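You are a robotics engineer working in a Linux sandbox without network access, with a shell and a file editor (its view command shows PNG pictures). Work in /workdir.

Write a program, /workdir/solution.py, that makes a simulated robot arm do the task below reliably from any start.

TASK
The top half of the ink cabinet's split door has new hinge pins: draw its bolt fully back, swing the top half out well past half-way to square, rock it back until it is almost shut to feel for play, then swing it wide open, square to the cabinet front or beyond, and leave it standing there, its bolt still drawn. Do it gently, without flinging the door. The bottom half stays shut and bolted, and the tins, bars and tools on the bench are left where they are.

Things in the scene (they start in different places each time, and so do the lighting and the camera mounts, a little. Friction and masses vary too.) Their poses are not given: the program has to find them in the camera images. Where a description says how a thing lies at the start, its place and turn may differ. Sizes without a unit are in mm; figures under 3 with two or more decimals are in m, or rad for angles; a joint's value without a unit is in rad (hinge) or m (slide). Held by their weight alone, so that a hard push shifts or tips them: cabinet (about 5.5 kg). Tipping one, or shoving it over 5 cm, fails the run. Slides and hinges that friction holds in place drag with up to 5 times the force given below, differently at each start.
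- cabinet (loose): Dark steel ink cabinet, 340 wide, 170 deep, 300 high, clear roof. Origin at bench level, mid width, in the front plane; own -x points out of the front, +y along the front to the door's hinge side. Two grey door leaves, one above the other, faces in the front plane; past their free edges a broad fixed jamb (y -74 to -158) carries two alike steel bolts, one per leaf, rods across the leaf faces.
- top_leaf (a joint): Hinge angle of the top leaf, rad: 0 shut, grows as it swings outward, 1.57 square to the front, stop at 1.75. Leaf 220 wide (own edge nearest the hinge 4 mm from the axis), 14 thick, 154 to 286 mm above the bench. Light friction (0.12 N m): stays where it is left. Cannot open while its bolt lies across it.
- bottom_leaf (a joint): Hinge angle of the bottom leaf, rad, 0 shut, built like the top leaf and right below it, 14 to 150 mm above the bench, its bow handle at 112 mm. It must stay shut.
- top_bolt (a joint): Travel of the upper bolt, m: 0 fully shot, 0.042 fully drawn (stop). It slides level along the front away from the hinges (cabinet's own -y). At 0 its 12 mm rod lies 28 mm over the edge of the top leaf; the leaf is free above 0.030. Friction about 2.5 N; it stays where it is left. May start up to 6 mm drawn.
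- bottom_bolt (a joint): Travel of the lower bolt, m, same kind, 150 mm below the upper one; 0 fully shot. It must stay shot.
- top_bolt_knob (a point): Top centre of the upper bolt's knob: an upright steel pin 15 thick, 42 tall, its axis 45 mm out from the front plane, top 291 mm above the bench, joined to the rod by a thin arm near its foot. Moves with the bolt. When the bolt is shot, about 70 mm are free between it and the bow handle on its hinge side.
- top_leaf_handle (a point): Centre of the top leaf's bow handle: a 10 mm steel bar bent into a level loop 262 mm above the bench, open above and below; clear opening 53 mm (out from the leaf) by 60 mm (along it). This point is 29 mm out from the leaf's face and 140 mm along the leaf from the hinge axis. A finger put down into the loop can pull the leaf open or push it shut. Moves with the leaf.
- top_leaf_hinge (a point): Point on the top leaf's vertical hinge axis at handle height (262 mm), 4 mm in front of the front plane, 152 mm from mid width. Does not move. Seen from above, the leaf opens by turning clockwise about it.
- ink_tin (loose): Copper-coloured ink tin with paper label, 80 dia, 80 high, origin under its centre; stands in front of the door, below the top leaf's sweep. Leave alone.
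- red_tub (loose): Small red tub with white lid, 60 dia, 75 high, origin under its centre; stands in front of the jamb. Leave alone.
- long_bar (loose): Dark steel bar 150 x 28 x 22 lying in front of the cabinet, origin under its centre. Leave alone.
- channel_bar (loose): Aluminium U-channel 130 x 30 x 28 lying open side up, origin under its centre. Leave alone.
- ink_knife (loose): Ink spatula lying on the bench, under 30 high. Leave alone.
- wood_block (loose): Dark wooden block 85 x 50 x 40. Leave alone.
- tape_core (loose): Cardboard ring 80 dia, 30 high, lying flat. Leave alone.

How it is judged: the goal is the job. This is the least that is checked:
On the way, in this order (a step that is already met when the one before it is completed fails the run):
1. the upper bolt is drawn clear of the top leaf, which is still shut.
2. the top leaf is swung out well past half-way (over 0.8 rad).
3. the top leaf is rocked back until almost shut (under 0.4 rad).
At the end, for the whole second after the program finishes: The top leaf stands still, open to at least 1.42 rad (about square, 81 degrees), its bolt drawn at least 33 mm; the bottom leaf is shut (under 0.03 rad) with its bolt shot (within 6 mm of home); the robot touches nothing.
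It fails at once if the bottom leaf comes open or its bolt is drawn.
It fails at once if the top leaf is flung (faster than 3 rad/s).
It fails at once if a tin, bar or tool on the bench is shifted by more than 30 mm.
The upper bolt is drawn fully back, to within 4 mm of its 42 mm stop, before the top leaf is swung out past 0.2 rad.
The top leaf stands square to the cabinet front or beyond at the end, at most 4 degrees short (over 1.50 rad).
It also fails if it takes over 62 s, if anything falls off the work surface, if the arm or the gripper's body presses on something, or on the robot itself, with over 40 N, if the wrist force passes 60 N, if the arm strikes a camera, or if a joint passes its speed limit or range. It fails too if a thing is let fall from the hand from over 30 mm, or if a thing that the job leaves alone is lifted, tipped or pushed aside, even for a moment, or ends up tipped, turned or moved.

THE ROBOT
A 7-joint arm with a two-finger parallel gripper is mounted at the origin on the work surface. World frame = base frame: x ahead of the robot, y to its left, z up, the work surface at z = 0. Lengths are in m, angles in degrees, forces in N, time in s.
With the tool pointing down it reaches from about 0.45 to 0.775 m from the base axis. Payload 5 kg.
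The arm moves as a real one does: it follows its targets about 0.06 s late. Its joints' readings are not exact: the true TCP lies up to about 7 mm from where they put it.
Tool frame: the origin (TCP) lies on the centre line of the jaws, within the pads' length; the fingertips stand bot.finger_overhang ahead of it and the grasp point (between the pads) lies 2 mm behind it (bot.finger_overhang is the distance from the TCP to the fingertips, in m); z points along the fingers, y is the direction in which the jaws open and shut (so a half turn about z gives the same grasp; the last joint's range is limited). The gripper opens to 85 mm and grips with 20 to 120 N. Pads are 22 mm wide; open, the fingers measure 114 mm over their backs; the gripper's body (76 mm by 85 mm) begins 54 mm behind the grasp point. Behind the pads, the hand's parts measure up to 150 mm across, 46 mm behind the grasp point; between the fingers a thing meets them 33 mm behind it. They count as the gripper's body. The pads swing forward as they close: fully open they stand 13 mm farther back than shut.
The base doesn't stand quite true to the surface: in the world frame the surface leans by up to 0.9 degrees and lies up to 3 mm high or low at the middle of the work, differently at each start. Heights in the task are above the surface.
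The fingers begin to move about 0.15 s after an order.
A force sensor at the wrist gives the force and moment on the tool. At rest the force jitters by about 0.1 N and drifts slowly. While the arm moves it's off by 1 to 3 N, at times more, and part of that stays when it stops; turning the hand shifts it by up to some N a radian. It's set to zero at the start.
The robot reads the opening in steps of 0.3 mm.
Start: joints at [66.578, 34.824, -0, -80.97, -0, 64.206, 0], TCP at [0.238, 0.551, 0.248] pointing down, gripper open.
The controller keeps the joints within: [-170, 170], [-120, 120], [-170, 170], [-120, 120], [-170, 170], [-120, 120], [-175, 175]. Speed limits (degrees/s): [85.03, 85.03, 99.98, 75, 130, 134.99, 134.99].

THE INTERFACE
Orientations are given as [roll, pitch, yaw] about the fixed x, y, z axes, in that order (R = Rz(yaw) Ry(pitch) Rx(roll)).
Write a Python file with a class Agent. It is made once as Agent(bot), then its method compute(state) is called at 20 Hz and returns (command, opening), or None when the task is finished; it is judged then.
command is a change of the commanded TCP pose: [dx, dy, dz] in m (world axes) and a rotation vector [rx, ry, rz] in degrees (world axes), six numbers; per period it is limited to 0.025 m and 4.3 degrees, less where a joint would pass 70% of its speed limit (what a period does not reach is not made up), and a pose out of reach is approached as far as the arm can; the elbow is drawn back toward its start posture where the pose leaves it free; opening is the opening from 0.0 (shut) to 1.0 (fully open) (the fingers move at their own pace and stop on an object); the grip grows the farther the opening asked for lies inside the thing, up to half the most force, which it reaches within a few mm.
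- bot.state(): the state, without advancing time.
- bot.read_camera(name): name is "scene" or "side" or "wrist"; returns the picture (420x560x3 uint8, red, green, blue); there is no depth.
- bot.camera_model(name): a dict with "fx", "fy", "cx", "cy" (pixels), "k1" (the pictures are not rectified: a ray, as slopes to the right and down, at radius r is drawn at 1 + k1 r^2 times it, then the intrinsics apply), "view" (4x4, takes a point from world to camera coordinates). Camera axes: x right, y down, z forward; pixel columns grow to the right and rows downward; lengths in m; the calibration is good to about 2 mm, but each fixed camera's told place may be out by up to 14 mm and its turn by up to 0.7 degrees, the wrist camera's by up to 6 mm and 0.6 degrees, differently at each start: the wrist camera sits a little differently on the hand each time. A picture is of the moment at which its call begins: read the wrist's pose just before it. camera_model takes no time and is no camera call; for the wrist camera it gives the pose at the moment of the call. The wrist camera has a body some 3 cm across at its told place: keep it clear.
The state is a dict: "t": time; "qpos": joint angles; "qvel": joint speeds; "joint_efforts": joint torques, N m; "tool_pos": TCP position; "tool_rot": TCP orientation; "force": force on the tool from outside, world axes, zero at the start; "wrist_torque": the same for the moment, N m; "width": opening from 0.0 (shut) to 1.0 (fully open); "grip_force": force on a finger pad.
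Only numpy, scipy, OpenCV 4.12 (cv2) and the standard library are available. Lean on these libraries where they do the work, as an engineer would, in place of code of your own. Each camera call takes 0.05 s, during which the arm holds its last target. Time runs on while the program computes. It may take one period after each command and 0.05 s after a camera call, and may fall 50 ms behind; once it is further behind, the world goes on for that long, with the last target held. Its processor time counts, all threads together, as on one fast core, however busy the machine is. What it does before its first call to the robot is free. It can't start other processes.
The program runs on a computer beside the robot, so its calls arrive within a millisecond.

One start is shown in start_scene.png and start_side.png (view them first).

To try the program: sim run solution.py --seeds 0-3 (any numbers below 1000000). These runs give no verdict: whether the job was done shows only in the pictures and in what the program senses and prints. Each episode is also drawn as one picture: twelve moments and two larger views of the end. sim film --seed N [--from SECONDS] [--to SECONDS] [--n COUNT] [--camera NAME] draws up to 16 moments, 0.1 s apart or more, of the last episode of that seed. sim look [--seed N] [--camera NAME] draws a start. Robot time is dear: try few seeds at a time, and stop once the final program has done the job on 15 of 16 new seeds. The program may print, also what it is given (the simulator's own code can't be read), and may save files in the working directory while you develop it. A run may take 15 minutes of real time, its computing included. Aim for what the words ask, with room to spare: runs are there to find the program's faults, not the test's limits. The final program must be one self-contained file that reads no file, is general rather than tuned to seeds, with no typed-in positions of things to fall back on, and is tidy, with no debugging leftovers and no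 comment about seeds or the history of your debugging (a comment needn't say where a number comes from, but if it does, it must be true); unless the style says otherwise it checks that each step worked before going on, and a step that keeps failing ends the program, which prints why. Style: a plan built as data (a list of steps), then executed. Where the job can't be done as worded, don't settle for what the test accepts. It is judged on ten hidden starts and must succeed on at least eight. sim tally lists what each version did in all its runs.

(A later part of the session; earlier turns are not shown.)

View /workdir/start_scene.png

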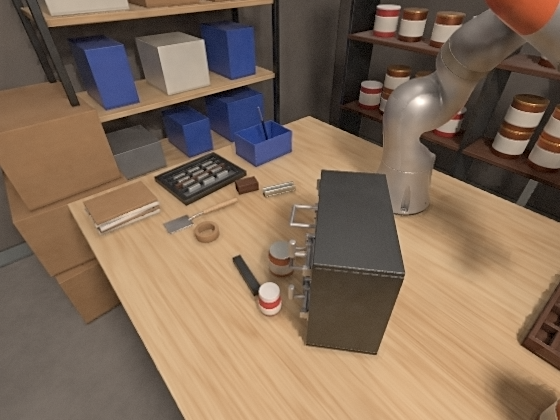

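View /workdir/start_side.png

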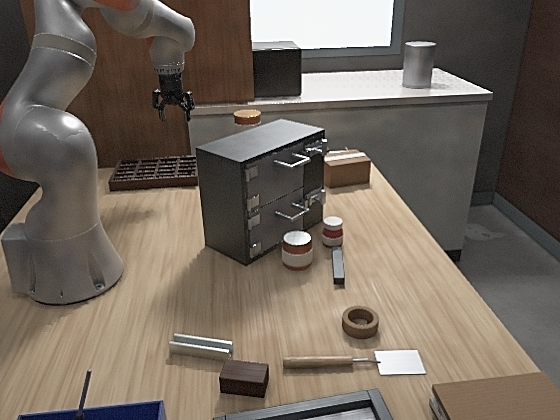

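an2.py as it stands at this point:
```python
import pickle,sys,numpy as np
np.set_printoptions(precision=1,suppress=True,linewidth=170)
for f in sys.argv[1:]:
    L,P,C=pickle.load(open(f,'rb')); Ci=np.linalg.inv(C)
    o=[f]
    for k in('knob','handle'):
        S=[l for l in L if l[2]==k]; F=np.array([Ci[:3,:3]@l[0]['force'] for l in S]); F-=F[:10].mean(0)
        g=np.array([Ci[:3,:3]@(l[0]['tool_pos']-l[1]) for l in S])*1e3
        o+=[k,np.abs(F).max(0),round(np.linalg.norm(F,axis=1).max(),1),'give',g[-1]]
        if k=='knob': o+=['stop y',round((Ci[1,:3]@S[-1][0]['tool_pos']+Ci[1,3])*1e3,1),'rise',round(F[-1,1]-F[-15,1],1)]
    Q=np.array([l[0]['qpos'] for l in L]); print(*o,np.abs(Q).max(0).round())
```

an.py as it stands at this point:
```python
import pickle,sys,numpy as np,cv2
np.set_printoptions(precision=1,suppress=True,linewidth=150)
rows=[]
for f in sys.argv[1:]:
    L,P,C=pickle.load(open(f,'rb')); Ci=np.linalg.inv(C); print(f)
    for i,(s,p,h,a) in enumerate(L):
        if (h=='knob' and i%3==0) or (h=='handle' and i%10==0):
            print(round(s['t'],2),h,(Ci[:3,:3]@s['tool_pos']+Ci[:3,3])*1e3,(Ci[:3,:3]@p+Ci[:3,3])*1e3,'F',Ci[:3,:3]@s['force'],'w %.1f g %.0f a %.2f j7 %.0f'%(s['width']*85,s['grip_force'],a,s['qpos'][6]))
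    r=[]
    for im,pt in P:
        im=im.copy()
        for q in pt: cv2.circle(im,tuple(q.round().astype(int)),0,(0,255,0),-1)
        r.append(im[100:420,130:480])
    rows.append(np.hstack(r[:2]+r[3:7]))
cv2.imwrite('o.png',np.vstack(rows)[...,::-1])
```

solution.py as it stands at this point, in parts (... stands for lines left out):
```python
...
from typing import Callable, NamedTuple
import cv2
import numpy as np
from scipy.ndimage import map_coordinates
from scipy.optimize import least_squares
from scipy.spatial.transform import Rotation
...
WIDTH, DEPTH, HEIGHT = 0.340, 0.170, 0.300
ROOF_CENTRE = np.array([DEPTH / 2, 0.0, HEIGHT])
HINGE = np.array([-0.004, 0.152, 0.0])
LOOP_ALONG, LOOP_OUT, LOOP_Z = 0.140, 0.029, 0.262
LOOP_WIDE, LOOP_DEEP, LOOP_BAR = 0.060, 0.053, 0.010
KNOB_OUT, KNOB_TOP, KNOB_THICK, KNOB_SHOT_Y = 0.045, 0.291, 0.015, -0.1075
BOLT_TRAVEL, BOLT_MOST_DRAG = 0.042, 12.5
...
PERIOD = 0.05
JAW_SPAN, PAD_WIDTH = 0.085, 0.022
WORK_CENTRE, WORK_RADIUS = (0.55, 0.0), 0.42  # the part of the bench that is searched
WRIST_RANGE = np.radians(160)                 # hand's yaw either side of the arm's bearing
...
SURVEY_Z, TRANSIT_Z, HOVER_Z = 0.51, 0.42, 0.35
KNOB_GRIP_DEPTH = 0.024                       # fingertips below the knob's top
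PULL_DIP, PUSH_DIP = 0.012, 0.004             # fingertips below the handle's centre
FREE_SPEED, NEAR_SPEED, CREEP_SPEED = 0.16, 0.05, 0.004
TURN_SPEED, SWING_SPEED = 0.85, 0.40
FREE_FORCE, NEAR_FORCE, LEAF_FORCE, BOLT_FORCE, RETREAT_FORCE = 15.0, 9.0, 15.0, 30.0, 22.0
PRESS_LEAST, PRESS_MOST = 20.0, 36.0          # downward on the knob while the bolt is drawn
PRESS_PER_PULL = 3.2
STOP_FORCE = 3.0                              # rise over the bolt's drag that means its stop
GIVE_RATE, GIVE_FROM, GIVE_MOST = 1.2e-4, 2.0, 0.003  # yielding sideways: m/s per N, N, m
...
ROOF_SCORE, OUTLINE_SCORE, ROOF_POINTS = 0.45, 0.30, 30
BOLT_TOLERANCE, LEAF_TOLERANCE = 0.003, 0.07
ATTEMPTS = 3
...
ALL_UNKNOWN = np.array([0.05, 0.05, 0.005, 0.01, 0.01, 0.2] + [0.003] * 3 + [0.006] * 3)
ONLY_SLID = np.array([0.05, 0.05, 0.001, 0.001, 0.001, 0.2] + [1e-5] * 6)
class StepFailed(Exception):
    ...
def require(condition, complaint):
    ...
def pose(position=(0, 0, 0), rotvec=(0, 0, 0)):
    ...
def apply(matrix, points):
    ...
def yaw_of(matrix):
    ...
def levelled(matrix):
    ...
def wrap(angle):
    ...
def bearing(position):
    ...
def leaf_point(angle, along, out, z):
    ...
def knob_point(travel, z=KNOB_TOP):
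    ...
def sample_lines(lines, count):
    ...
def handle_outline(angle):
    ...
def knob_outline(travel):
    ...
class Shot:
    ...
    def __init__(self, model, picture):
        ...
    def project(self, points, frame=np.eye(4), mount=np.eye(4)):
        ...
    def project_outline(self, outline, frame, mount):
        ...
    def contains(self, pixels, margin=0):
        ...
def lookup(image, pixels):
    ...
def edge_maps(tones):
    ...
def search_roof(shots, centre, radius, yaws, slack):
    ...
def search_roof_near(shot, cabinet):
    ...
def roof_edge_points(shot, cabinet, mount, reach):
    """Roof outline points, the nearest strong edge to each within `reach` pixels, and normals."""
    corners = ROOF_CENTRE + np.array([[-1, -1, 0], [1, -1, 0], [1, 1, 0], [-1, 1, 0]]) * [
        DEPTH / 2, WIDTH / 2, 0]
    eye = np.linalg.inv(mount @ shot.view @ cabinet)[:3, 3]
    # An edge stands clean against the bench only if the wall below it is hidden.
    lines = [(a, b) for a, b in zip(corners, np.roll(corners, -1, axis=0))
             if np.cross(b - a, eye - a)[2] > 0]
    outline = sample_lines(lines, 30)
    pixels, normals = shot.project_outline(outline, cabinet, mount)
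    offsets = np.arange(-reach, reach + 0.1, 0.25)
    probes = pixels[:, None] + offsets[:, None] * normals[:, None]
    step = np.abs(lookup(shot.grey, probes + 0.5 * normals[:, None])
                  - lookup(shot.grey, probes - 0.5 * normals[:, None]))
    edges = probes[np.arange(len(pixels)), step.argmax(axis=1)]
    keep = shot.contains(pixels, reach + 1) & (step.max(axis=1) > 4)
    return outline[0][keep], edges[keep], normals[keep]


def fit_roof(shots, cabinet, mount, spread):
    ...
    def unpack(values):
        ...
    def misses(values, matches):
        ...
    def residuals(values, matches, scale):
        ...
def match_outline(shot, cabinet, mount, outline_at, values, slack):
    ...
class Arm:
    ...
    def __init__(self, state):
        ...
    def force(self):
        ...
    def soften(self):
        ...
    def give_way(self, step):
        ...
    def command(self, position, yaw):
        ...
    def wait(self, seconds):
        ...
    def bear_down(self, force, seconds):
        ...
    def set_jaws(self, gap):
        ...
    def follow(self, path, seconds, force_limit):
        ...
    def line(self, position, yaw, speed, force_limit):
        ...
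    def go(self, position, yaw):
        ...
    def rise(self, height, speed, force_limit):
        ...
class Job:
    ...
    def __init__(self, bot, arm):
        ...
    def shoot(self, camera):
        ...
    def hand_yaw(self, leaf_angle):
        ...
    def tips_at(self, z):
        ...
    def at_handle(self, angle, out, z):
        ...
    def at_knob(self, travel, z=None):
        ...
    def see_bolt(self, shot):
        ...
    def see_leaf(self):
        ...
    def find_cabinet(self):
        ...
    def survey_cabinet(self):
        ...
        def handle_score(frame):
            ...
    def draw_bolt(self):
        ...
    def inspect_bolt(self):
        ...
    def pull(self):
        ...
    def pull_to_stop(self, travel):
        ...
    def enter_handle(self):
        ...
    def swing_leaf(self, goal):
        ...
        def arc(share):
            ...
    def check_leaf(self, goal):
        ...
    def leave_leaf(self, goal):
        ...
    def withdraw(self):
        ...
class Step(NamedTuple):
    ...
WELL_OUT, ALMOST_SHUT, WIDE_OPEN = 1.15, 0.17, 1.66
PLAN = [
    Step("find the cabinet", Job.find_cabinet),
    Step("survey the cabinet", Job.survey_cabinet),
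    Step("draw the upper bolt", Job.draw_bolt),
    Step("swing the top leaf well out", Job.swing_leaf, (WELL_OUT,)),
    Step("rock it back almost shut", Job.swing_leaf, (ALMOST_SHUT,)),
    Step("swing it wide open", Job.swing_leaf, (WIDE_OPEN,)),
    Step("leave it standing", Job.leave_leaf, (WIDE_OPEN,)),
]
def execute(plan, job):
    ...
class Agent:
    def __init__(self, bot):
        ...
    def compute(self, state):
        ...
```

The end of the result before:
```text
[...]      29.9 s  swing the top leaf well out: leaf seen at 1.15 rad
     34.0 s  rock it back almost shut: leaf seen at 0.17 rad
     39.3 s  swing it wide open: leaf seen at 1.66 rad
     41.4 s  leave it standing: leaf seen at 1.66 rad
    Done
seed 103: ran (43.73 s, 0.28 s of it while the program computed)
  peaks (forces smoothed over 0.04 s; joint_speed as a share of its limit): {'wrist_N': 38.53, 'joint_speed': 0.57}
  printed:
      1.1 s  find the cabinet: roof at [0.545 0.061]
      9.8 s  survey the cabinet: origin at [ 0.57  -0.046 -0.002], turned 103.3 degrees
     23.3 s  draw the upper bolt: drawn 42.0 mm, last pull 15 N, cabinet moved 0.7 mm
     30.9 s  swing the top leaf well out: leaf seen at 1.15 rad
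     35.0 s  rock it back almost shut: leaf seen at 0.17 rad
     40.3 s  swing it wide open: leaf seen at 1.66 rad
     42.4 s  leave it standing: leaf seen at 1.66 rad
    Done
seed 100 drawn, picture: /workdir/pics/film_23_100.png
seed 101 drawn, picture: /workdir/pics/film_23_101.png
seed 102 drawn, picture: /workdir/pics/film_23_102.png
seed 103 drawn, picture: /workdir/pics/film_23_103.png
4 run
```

```bash
cd /workdir; sed -i 's/the nearest strong edge to each within `reach` pixels, and normals/the strongest edge within `reach` pixels of each, and normals/' solution.py; sim run solution.py --seeds 104-109 | grep -v -e "find the" -e drawn,\ picture
```

View /workdir/pics/film_23_103.png

```text
seed 104: ran (43.21 s, 0.31 s of it while the program computed)
  peaks (forces smoothed over 0.04 s; joint_speed as a share of its limit): {'wrist_N': 37.47, 'joint_speed': 0.57}
  printed:
      9.3 s  survey the cabinet: origin at [0.562 0.062 0.001], turned 114.8 degrees
     22.7 s  draw the upper bolt: drawn 41.5 mm, last pull 15 N, cabinet moved 1.2 mm
     30.4 s  swing the top leaf well out: leaf seen at 1.14 rad
     34.5 s  rock it back almost shut: leaf seen at 0.16 rad
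     39.8 s  swing it wide open: leaf seen at 1.65 rad
     41.9 s  leave it standing: leaf seen at 1.65 rad
    Done
seed 105: ran (40.85 s, 0.25 s of it while the program computed)
  peaks (forces smoothed over 0.04 s; joint_speed as a share of its limit): {'wrist_N': 20.27, 'joint_speed': 0.58}
  printed:
      8.5 s  survey the cabinet: origin at [0.558 0.237 0.003], turned 153.2 degrees
     20.6 s  draw the upper bolt: drawn 41.0 mm, last pull 8 N, cabinet moved 0.4 mm
     28.4 s  swing the top leaf well out: leaf seen at 1.15 rad
     32.4 s  rock it back almost shut: leaf seen at 0.11 rad
     37.5 s  swing it wide open: leaf seen at 1.66 rad
     39.5 s  leave it standing: leaf seen at 1.66 rad
    Done
seed 106: ran (42.86 s, 0.26 s of it while the program computed)
  peaks (forces smoothed over 0.04 s; joint_speed as a share of its limit): {'wrist_N': 37.25, 'joint_speed': 0.59}
  printed:
      9.4 s  survey the cabinet: origin at [0.554 0.075 0.002], turned 116.6 degrees
     22.4 s  draw the upper bolt: drawn 41.0 mm, last pull 14 N, cabinet moved 0.6 mm
     30.1 s  swing the top leaf well out: leaf seen at 1.14 rad
     34.1 s  rock it back almost shut: leaf seen at 0.17 rad
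     39.4 s  swing it wide open: leaf seen at 1.65 rad
     41.5 s  leave it standing: leaf seen at 1.65 rad
    Done
seed 107: ran (42.78 s, 0.33 s of it while the program computed)
  peaks (forces smoothed over 0.04 s; joint_speed as a share of its limit): {'wrist_N': 37.03, 'joint_speed': 0.58}
  printed:
      9.2 s  survey the cabinet: origin at [ 0.569  0.117 -0.002], turned 138.3 degrees
     22.2 s  draw the upper bolt: drawn 41.5 mm, last pull 16 N, cabinet moved 0.5 mm
     29.9 s  swing the top leaf well out: leaf seen at 1.14 rad
     34.0 s  rock it back almost shut: leaf seen at 0.17 rad
     39.3 s  swing it wide open: leaf seen at 1.65 rad
     41.4 s  leave it standing: leaf seen at 1.65 rad
    Done
seed 108: ran (43.49 s, 0.29 s of it while the program computed)
  peaks (forces smoothed over 0.04 s; joint_speed as a share of its limit): {'wrist_N': 29.84, 'joint_speed': 0.58}
  printed:
      9.7 s  survey the cabinet: origin at [ 0.573 -0.019  0.   ], turned 135.6 degrees
     23.0 s  draw the upper bolt: drawn 41.5 mm, last pull 12 N, cabinet moved 0.8 mm
     30.7 s  swing the top leaf well out: leaf seen at 1.15 rad
     34.7 s  rock it back almost shut: leaf seen at 0.17 rad
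     40.0 s  swing it wide open: leaf seen at 1.66 rad
     42.1 s  leave it standing: leaf seen at 1.66 rad
    Done
seed 109: ran (43.84 s, 0.29 s of it while the program computed)
  peaks (forces smoothed over 0.04 s; joint_speed as a share of its limit): {'wrist_N': 37.73, 'joint_speed': 0.58}
  printed:
      9.9 s  survey the cabinet: origin at [ 0.618 -0.03   0.003], turned 148.4 degrees
     23.4 s  draw the upper bolt: drawn 42.0 mm, last pull 15 N, cabinet moved 0.7 mm
     31.1 s  swing the top leaf well out: leaf seen at 1.13 rad
     35.1 s  rock it back almost shut: leaf seen at 0.17 rad
     40.4 s  swing it wide open: leaf seen at 1.65 rad
     42.5 s  leave it standing: leaf seen at 1.65 rad
    Done
6 run
```

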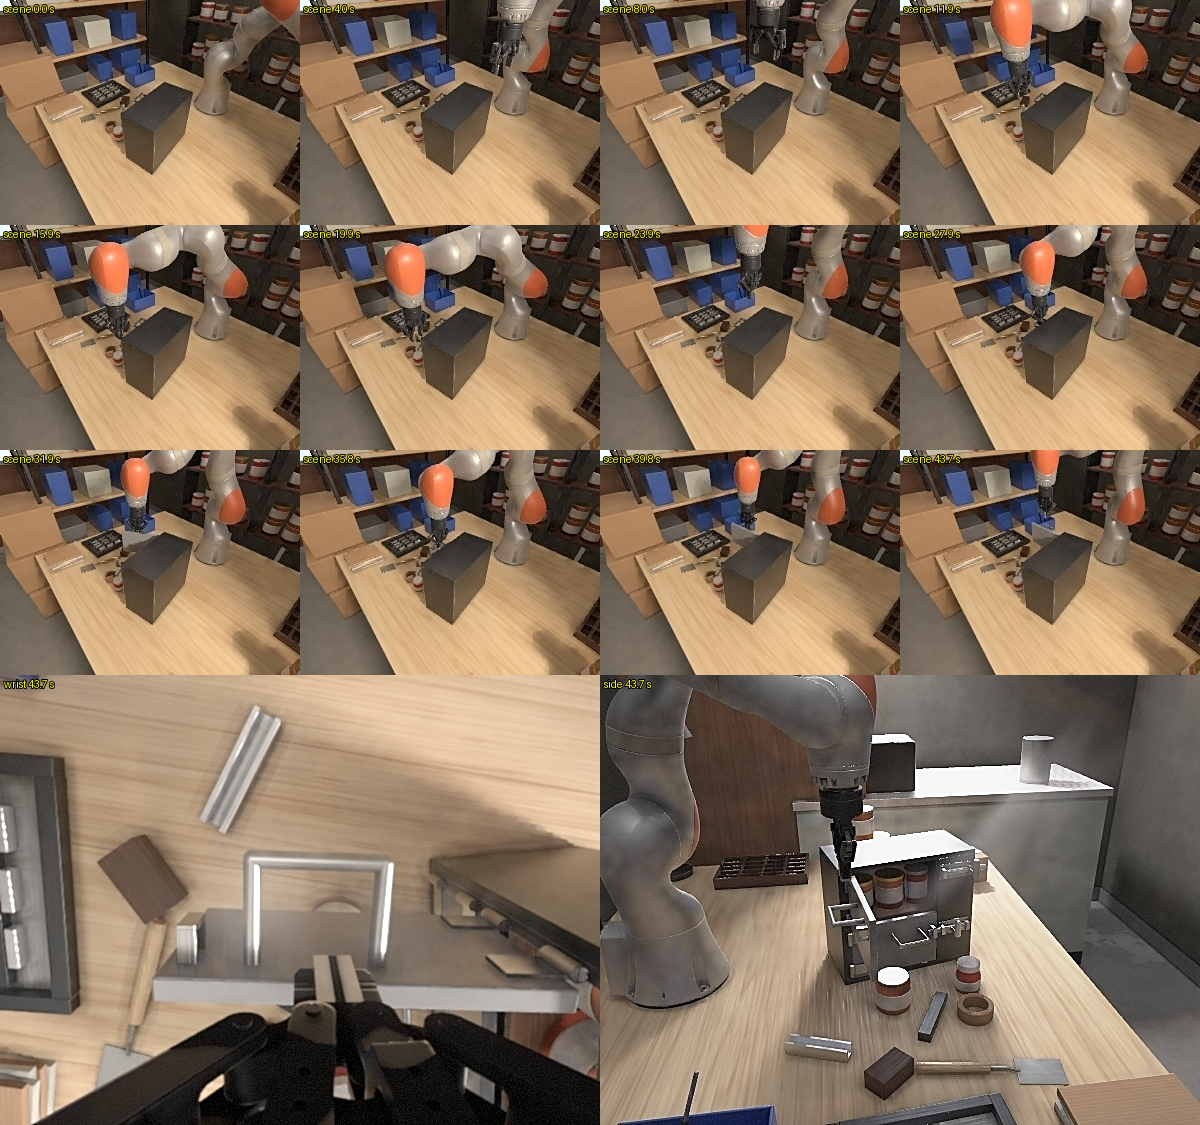

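```bash
cd /workdir; rm -f log_*; cat solution.py wrap.txt > dev.py; sim run dev.py --seeds 105 | grep -e match -e rock; python3 an2.py log_*; python3 an.py log_* | grep handle | sed -n 11,22p;  python3 -c "
import pickle,cv2,numpy as np,glob
L,P,C=pickle.load(open(glob.glob('log_*')[0],'rb'))
r=[]
for im,pt in P[3:5]:
    im=cv2.resize(im,None,fx=2,fy=2)
    for q in pt: cv2.circle(im,tuple((2*q).round().astype(int)),1,(0,255,0),-1)
    r.append(im[200:,200:1000])
cv2.imwrite('o.png',np.hstack(r)[...,::-1])"
```

View /workdir/o.png

```text
            match knob_outline [0.7006 0.004 ]
            match knob_outline [0.7445 0.041 ]
            match handle_outline [ 0.7132 -0.016 ]
            match handle_outline [0.6034 1.146 ]
            match handle_outline [0.5714 0.11  ]
     32.4 s  rock it back almost shut: leaf seen at 0.11 rad
            match handle_outline [0.5536 1.656 ]
            match handle_outline [0.8457 1.656 ]
log_1799214932_5579.pkl knob [ 2.4  7.1 17.6] 18.5 give [-0.   0.7 -0.2] stop y -148.7 rise 1.4 handle [4.3 5.3 3.9] 5.5 give [ 0.3 -0.2  0.1] [ 67.  57.  14.  81.   7.  98. 125.]
28.15 handle [-147.3  129.3  267. ] [-147.3  129.5  267. ] F [-1.1 -0.7 -0.7] w -0.0 g 1 a 1.15 j7 94
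28.7 handle [-146.2  127.   267.7] [-145.1  124.6  268.3] F [-0.9  2.2 -0.1] w 0.0 g 0 a 1.15 j7 95
29.2 handle [-139.4  111.7  271.9] [-137.9  108.4  272.9] F [-0.4  2.7  0.6] w 0.0 g 0 a 1.15 j7 97
29.7 handle [-134.6  100.9  274.9] [-134.4  100.5  275. ] F [-2.1  4.1 -1.4] w 0.0 g 1 a 1.14 j7 98
30.2 handle [-130.2   90.9  274.9] [-127.6   85.9  275. ] F [-3.   5.4 -0.3] w 0.0 g 2 a 1.03 j7 95
30.7 handle [-112.1   62.7  275. ] [-106.2   56.   275. ] F [-3.8  4.9 -0.4] w -0.0 g 2 a 0.77 j7 86
31.2 handle [-79.9  34.3 275. ] [-72.5  29.7 275. ] F [-2.   6.1 -1.2] w -0.0 g 2 a 0.46 j7 74
31.7 handle [-48.   19.2 275. ] [-43.1  17.4 275. ] F [-2.7  4.6 -0. ] w -0.0 g 2 a 0.23 j7 63
32.2 handle [-34.8  15.6 275.1] [-34.6  15.2 275. ] F [-3.7  3.4  0.6] w -0.0 g 1 a 0.17 j7 59
32.75 handle [-38.2  15.6 273.8] [-41.3  15.7 272.6] F [-0.8  0.5 -0.5] w 0.0 g 0 a 0.11 j7 58
33.25 handle [-54.7  17.  267.9] [-56.5  17.  267.2] F [-1.9  1.4 -0.2] w 0.0 g 0 a 0.11 j7 54
33.75 handle [-60.2  18.4 267. ] [-62.6  19.3 267. ] F [-1.4  0.5 -0.1] w 0.0 g 0 a 0.15 j7 54
```

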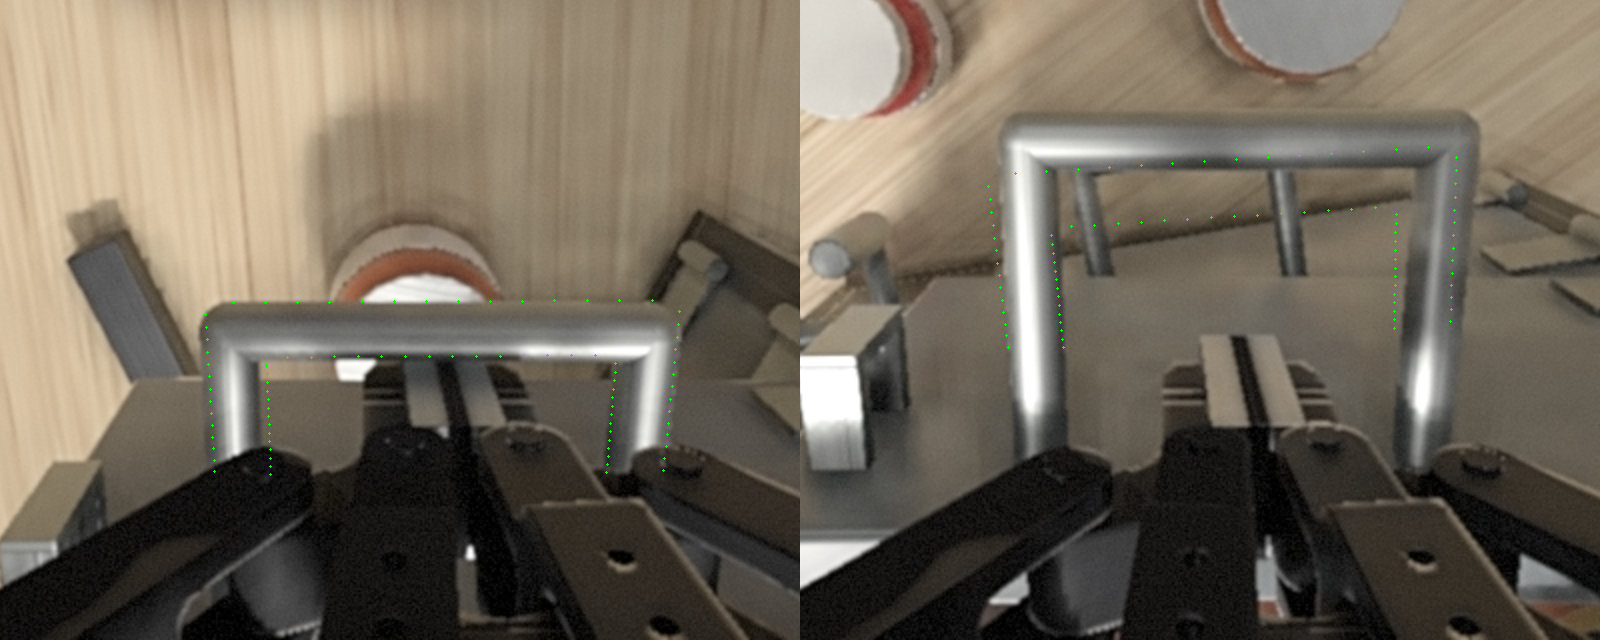

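```bash
cd /workdir; cat solution.py > ex.py; cat >> ex.py <<'E'

_rq=require; _once=set()
def require(c,m):
    for k in ('bolt is only','not at 0.17'):
        if k in m and k not in _once: _once.add(k); c=False
    _rq(c,m)
E
sim run ex.py --seeds 9; sim run solution.py --seeds 110-115 | grep -v -e "find the"; sim tally
```

```text
seed 9: ran (62.11 s, 0.31 s of it while the program computed)
  peaks (forces smoothed over 0.04 s; joint_speed as a share of its limit): {'wrist_N': 37.69, 'joint_speed': 0.58}
  printed:
      1.1 s  find the cabinet: roof at [ 0.5   -0.035]
     10.2 s  survey the cabinet: origin at [ 0.543 -0.114  0.001], turned 116.2 degrees
     24.0 s  draw the upper bolt: try 1 failed: the bolt is only drawn 41.5 mm
     35.2 s  draw the upper bolt: drawn 41.5 mm, last pull 13 N, cabinet moved 2.8 mm
     42.9 s  swing the top leaf well out: leaf seen at 1.14 rad
     47.0 s  rock it back almost shut: try 1 failed: the leaf stands at 0.17 rad, not at 0.17
     53.3 s  rock it back almost shut: leaf seen at 0.17 rad
     58.6 s  swing it wide open: leaf seen at 1.65 rad
     60.8 s  leave it standing: leaf seen at 1.65 rad
    Done
seed 9 drawn, picture: /workdir/pics/film_31_9.png
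1 run
seed 110: ran (43.63 s, 0.33 s of it while the program computed)
  peaks (forces smoothed over 0.04 s; joint_speed as a share of its limit): {'wrist_N': 28.05, 'joint_speed': 0.58}
  printed:
      9.9 s  survey the cabinet: origin at [ 0.566 -0.057  0.003], turned 110.3 degrees
     23.0 s  draw the upper bolt: drawn 41.5 mm, last pull 12 N, cabinet moved 0.7 mm
     30.8 s  swing the top leaf well out: leaf seen at 1.14 rad
     34.8 s  rock it back almost shut: leaf seen at 0.17 rad
     40.1 s  swing it wide open: leaf seen at 1.65 rad
     42.3 s  leave it standing: leaf seen at 1.65 rad
    Done
seed 111: ran (41.82 s, 0.22 s of it while the program computed)
  peaks (forces smoothed over 0.04 s; joint_speed as a share of its limit): {'wrist_N': 20.58, 'joint_speed': 0.58}
  printed:
      9.0 s  survey the cabinet: origin at [0.562 0.119 0.001], turned 148.4 degrees
     21.3 s  draw the upper bolt: drawn 42.0 mm, last pull 7 N, cabinet moved 0.3 mm
     29.0 s  swing the top leaf well out: leaf seen at 1.13 rad
     33.1 s  rock it back almost shut: leaf seen at 0.17 rad
     38.4 s  swing it wide open: leaf seen at 1.65 rad
     40.5 s  leave it standing: leaf seen at 1.65 rad
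    Done
seed 112: ran (42.2 s, 0.2 s of it while the program computed)
  peaks (forces smoothed over 0.04 s; joint_speed as a share of its limit): {'wrist_N': 31.33, 'joint_speed': 0.58}
  printed:
      9.3 s  survey the cabinet: origin at [ 0.584  0.087 -0.002], turned 133.5 degrees
     21.6 s  draw the upper bolt: drawn 42.0 mm, last pull 13 N, cabinet moved 0.3 mm
     29.4 s  swing the top leaf well out: leaf seen at 1.14 rad
     33.4 s  rock it back almost shut: leaf seen at 0.17 rad
     38.7 s  swing it wide open: leaf seen at 1.64 rad
     40.9 s  leave it standing: leaf seen at 1.65 rad
    Done
seed 113: ran (41.92 s, 0.27 s of it while the program computed)
  peaks (forces smoothed over 0.04 s; joint_speed as a share of its limit): {'wrist_N': 31.39, 'joint_speed': 0.66}
  printed:
      8.2 s  survey the cabinet: origin at [0.5   0.257 0.003], turned 155.7 degrees
     21.5 s  draw the upper bolt: drawn 41.5 mm, last pull 13 N, cabinet moved 0.8 mm
     29.2 s  swing the top leaf well out: leaf seen at 1.15 rad
     33.2 s  rock it back almost shut: leaf seen at 0.17 rad
     38.5 s  swing it wide open: leaf seen at 1.66 rad
     40.6 s  leave it standing: leaf seen at 1.66 rad
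    Done
seed 114: ran (41.88 s, 0.28 s of it while the program computed)
  peaks (forces smoothed over 0.04 s; joint_speed as a share of its limit): {'wrist_N': 23.54, 'joint_speed': 0.58}
  printed:
      8.9 s  survey the cabinet: origin at [ 0.551  0.12  -0.005], turned 127.8 degrees
     21.4 s  draw the upper bolt: drawn 42.5 mm, last pull 10 N, cabinet moved 0.5 mm
     29.1 s  swing the top leaf well out: leaf seen at 1.14 rad
     33.1 s  rock it back almost shut: leaf seen at 0.17 rad
     38.4 s  swing it wide open: leaf seen at 1.66 rad
     40.5 s  leave it standing: leaf seen at 1.66 rad
    Done
seed 115: ran (43.13 s, 0.28 s of it while the program computed)
  peaks (forces smoothed over 0.04 s; joint_speed as a share of its limit): {'wrist_N': 20.39, 'joint_speed': 0.58}
  printed:
      9.9 s  survey the cabinet: origin at [ 0.583 -0.017 -0.005], turned 129.9 degrees
     22.5 s  draw the upper bolt: drawn 42.0 mm, last pull 7 N, cabinet moved 0.4 mm
     30.2 s  swing the top leaf well out: leaf seen at 1.13 rad
     34.3 s  rock it back almost shut: leaf seen at 0.17 rad
     39.6 s  swing it wide open: leaf seen at 1.64 rad
     41.8 s  leave it standing: leaf seen at 1.65 rad
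    Done
seed 110 drawn, picture: /workdir/pics/film_37_110.png
seed 111 drawn, picture: /workdir/pics/film_37_111.png
seed 112 drawn, picture: /workdir/pics/film_37_112.png
seed 113 drawn, picture: /workdir/pics/film_37_113.png
seed 114 drawn, picture: /workdir/pics/film_37_114.png
seed 115 drawn, picture: /workdir/pics/film_37_115.png
6 run
version 1, p0.py: 6 runs, on seeds 0-5; peak wrist force 0 N, highest fall 0 mm, largest shift of a thing to be left alone 0 mm
version 2, p1.py: 4 runs, on seeds 6-9; peak wrist force 4 N, highest fall 0 mm, largest shift of a thing to be left alone 0 mm
version 3, dev.py: 2 runs, on seeds 0-1; peak wrist force 16 N, highest fall 0 mm, largest shift of a thing to be left alone 0 mm
version 4, dev.py: 4 runs, on seeds 0,6,9-10; peak wrist force 12 N, highest fall 0 mm, largest shift of a thing to be left alone 0 mm
version 5, dev.py: 2 runs, on seeds 1,9; peak wrist force 31 N, highest fall 0 mm, largest shift of a thing to be left alone 0 mm
version 6, ex.py: 1 runs, on seeds 9; peak wrist force 41 N, highest fall 0 mm, largest shift of a thing to be left alone 0 mm
version 7, solution.py: 4 runs, on seeds 100-103; peak wrist force 38 N, highest fall 0 mm, largest shift of a thing to be left alone 0 mm
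version 8, solution.py as it stands: 12 runs, on seeds 104-115; peak wrist force 38 N, highest fall 0 mm, largest shift of a thing to be left alone 0 mm
version 9, dev.py: 1 runs, on seeds 105; peak wrist force 20 N, highest fall 0 mm, largest shift of a thing to be left alone 0 mm
version 10, ex.py: 1 runs, on seeds 9; peak wrist force 38 N, highest fall 0 mm, largest shift of a thing to be left alone 0 mm
```

```bash
cd /workdir; python3 -c "
import cv2,glob,numpy as np
t=[cv2.resize(cv2.imread(sorted(glob.glob('pics/film_*_%d.png'%s))[0])[755:1035,740:1060],None,fx=1.5,fy=1.5) for s in range(100,116)]
cv2.imwrite('o.png',np.vstack([np.hstack(t[i:i+4]) for i in range(0,16,4)]))"; mkdir -p scratch; mv *.pkl p0.py p1.py t1.py t2.py m.py vis*.py an*.py lp.py ex.py dev.py wrap.txt scene.png side.png w.png z.png scratch/; ls
```

View /workdir/o.png

```text
o.png
pics
scratch
solution.py
start_scene.png
start_side.png
```

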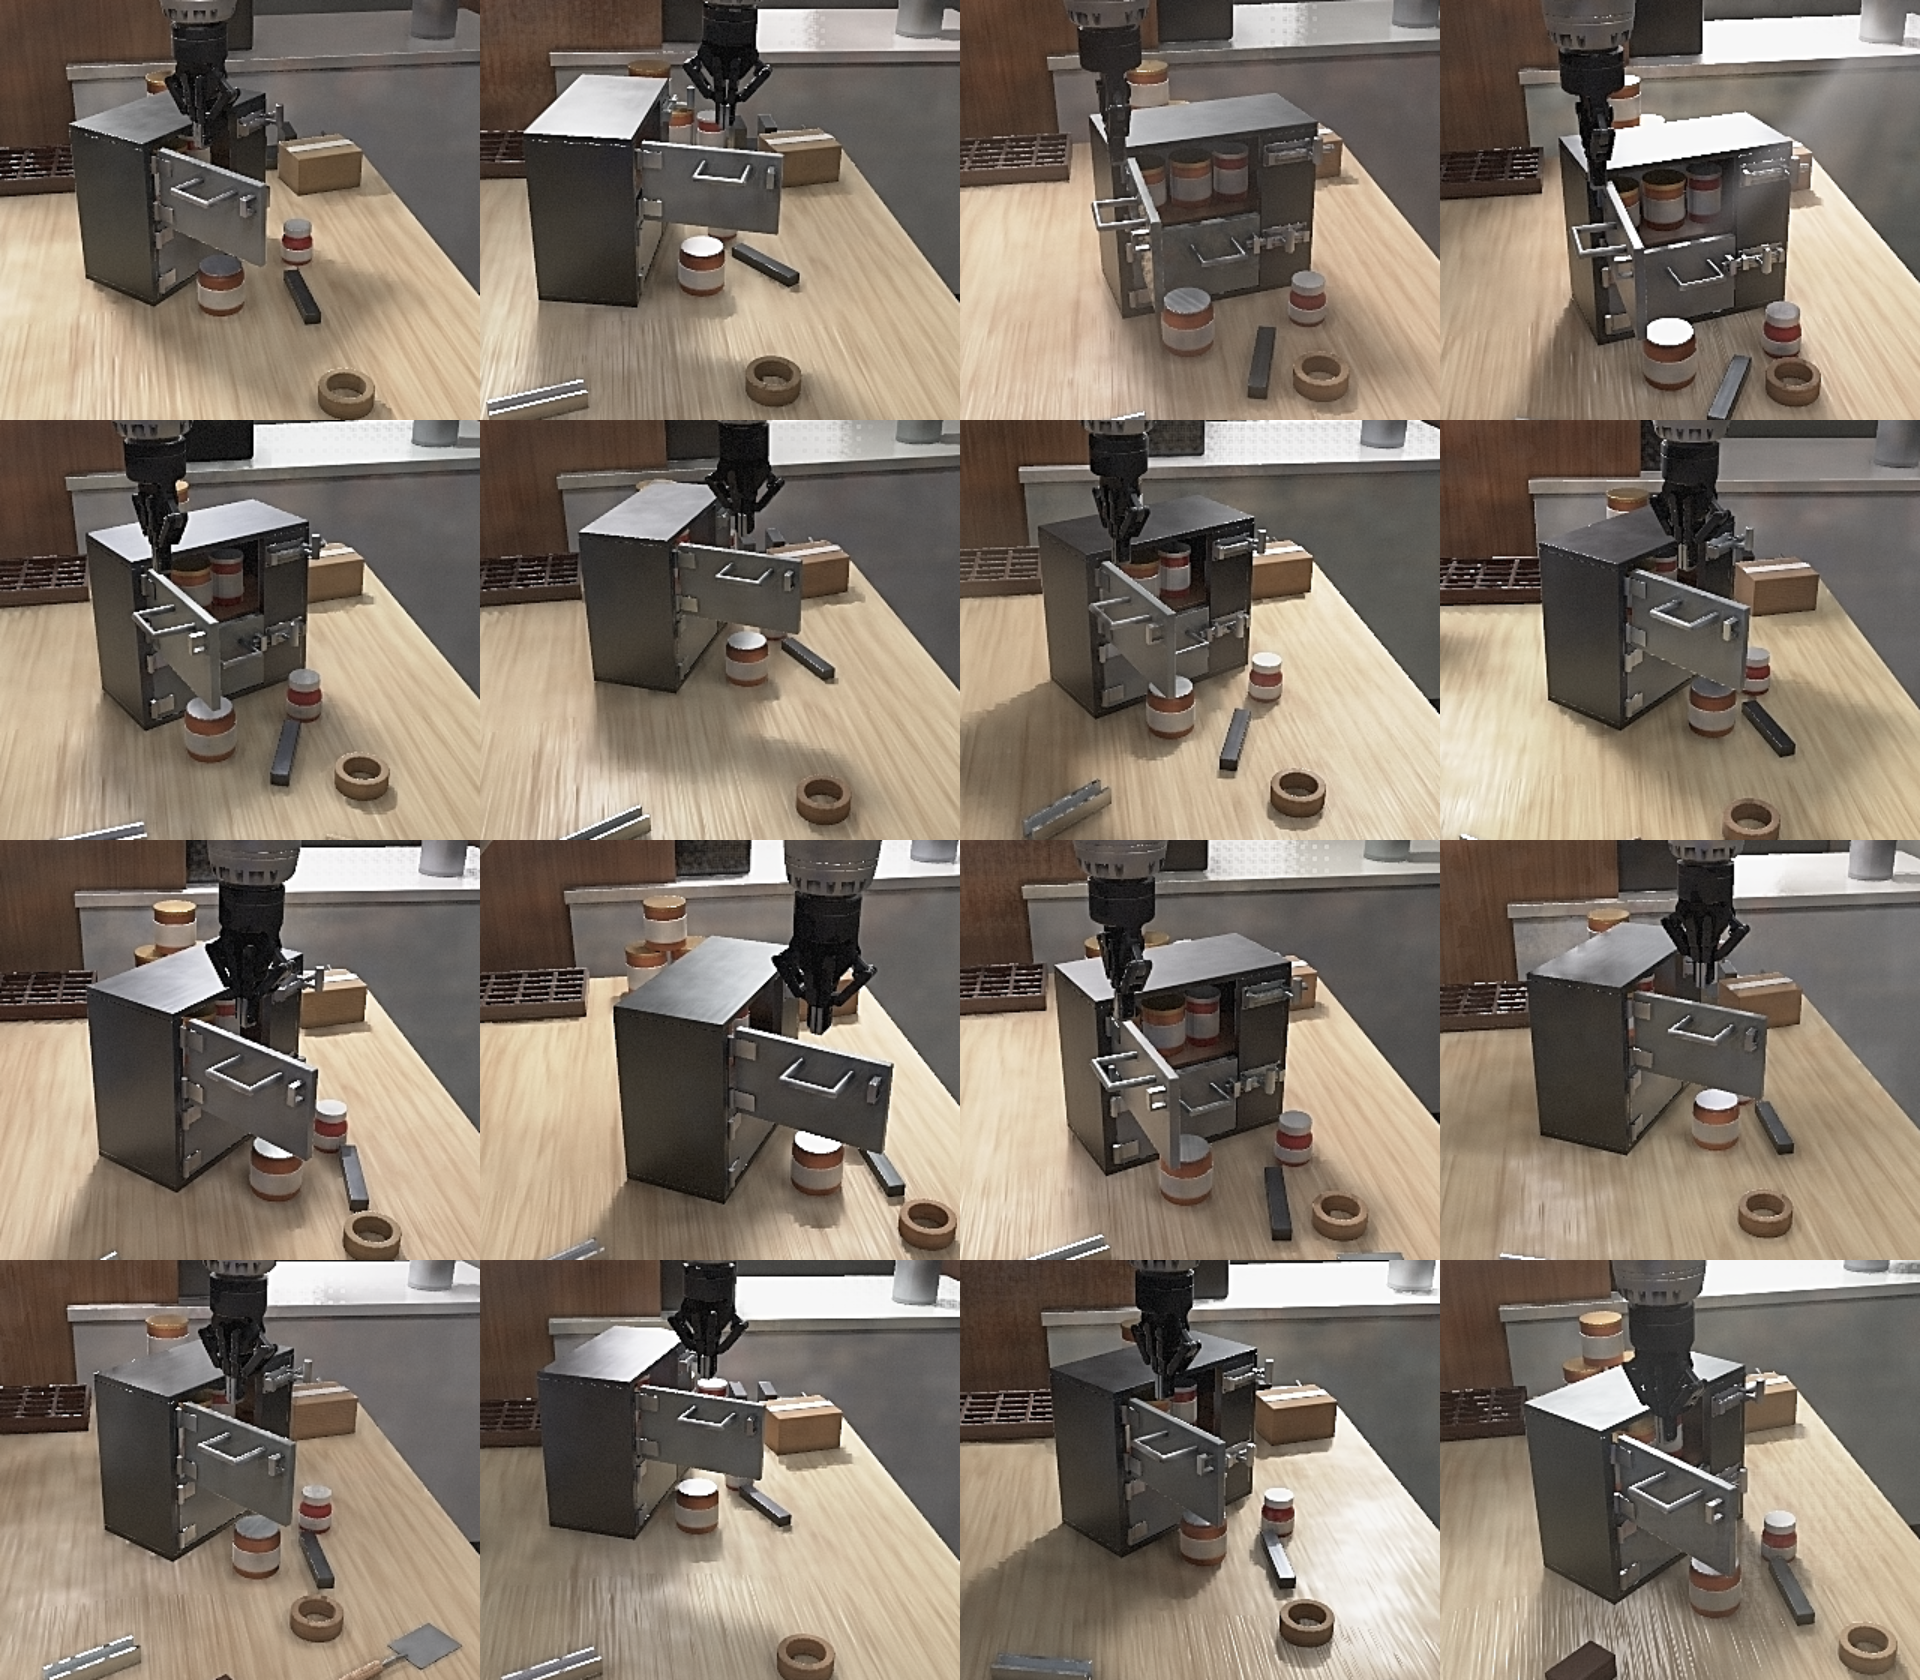

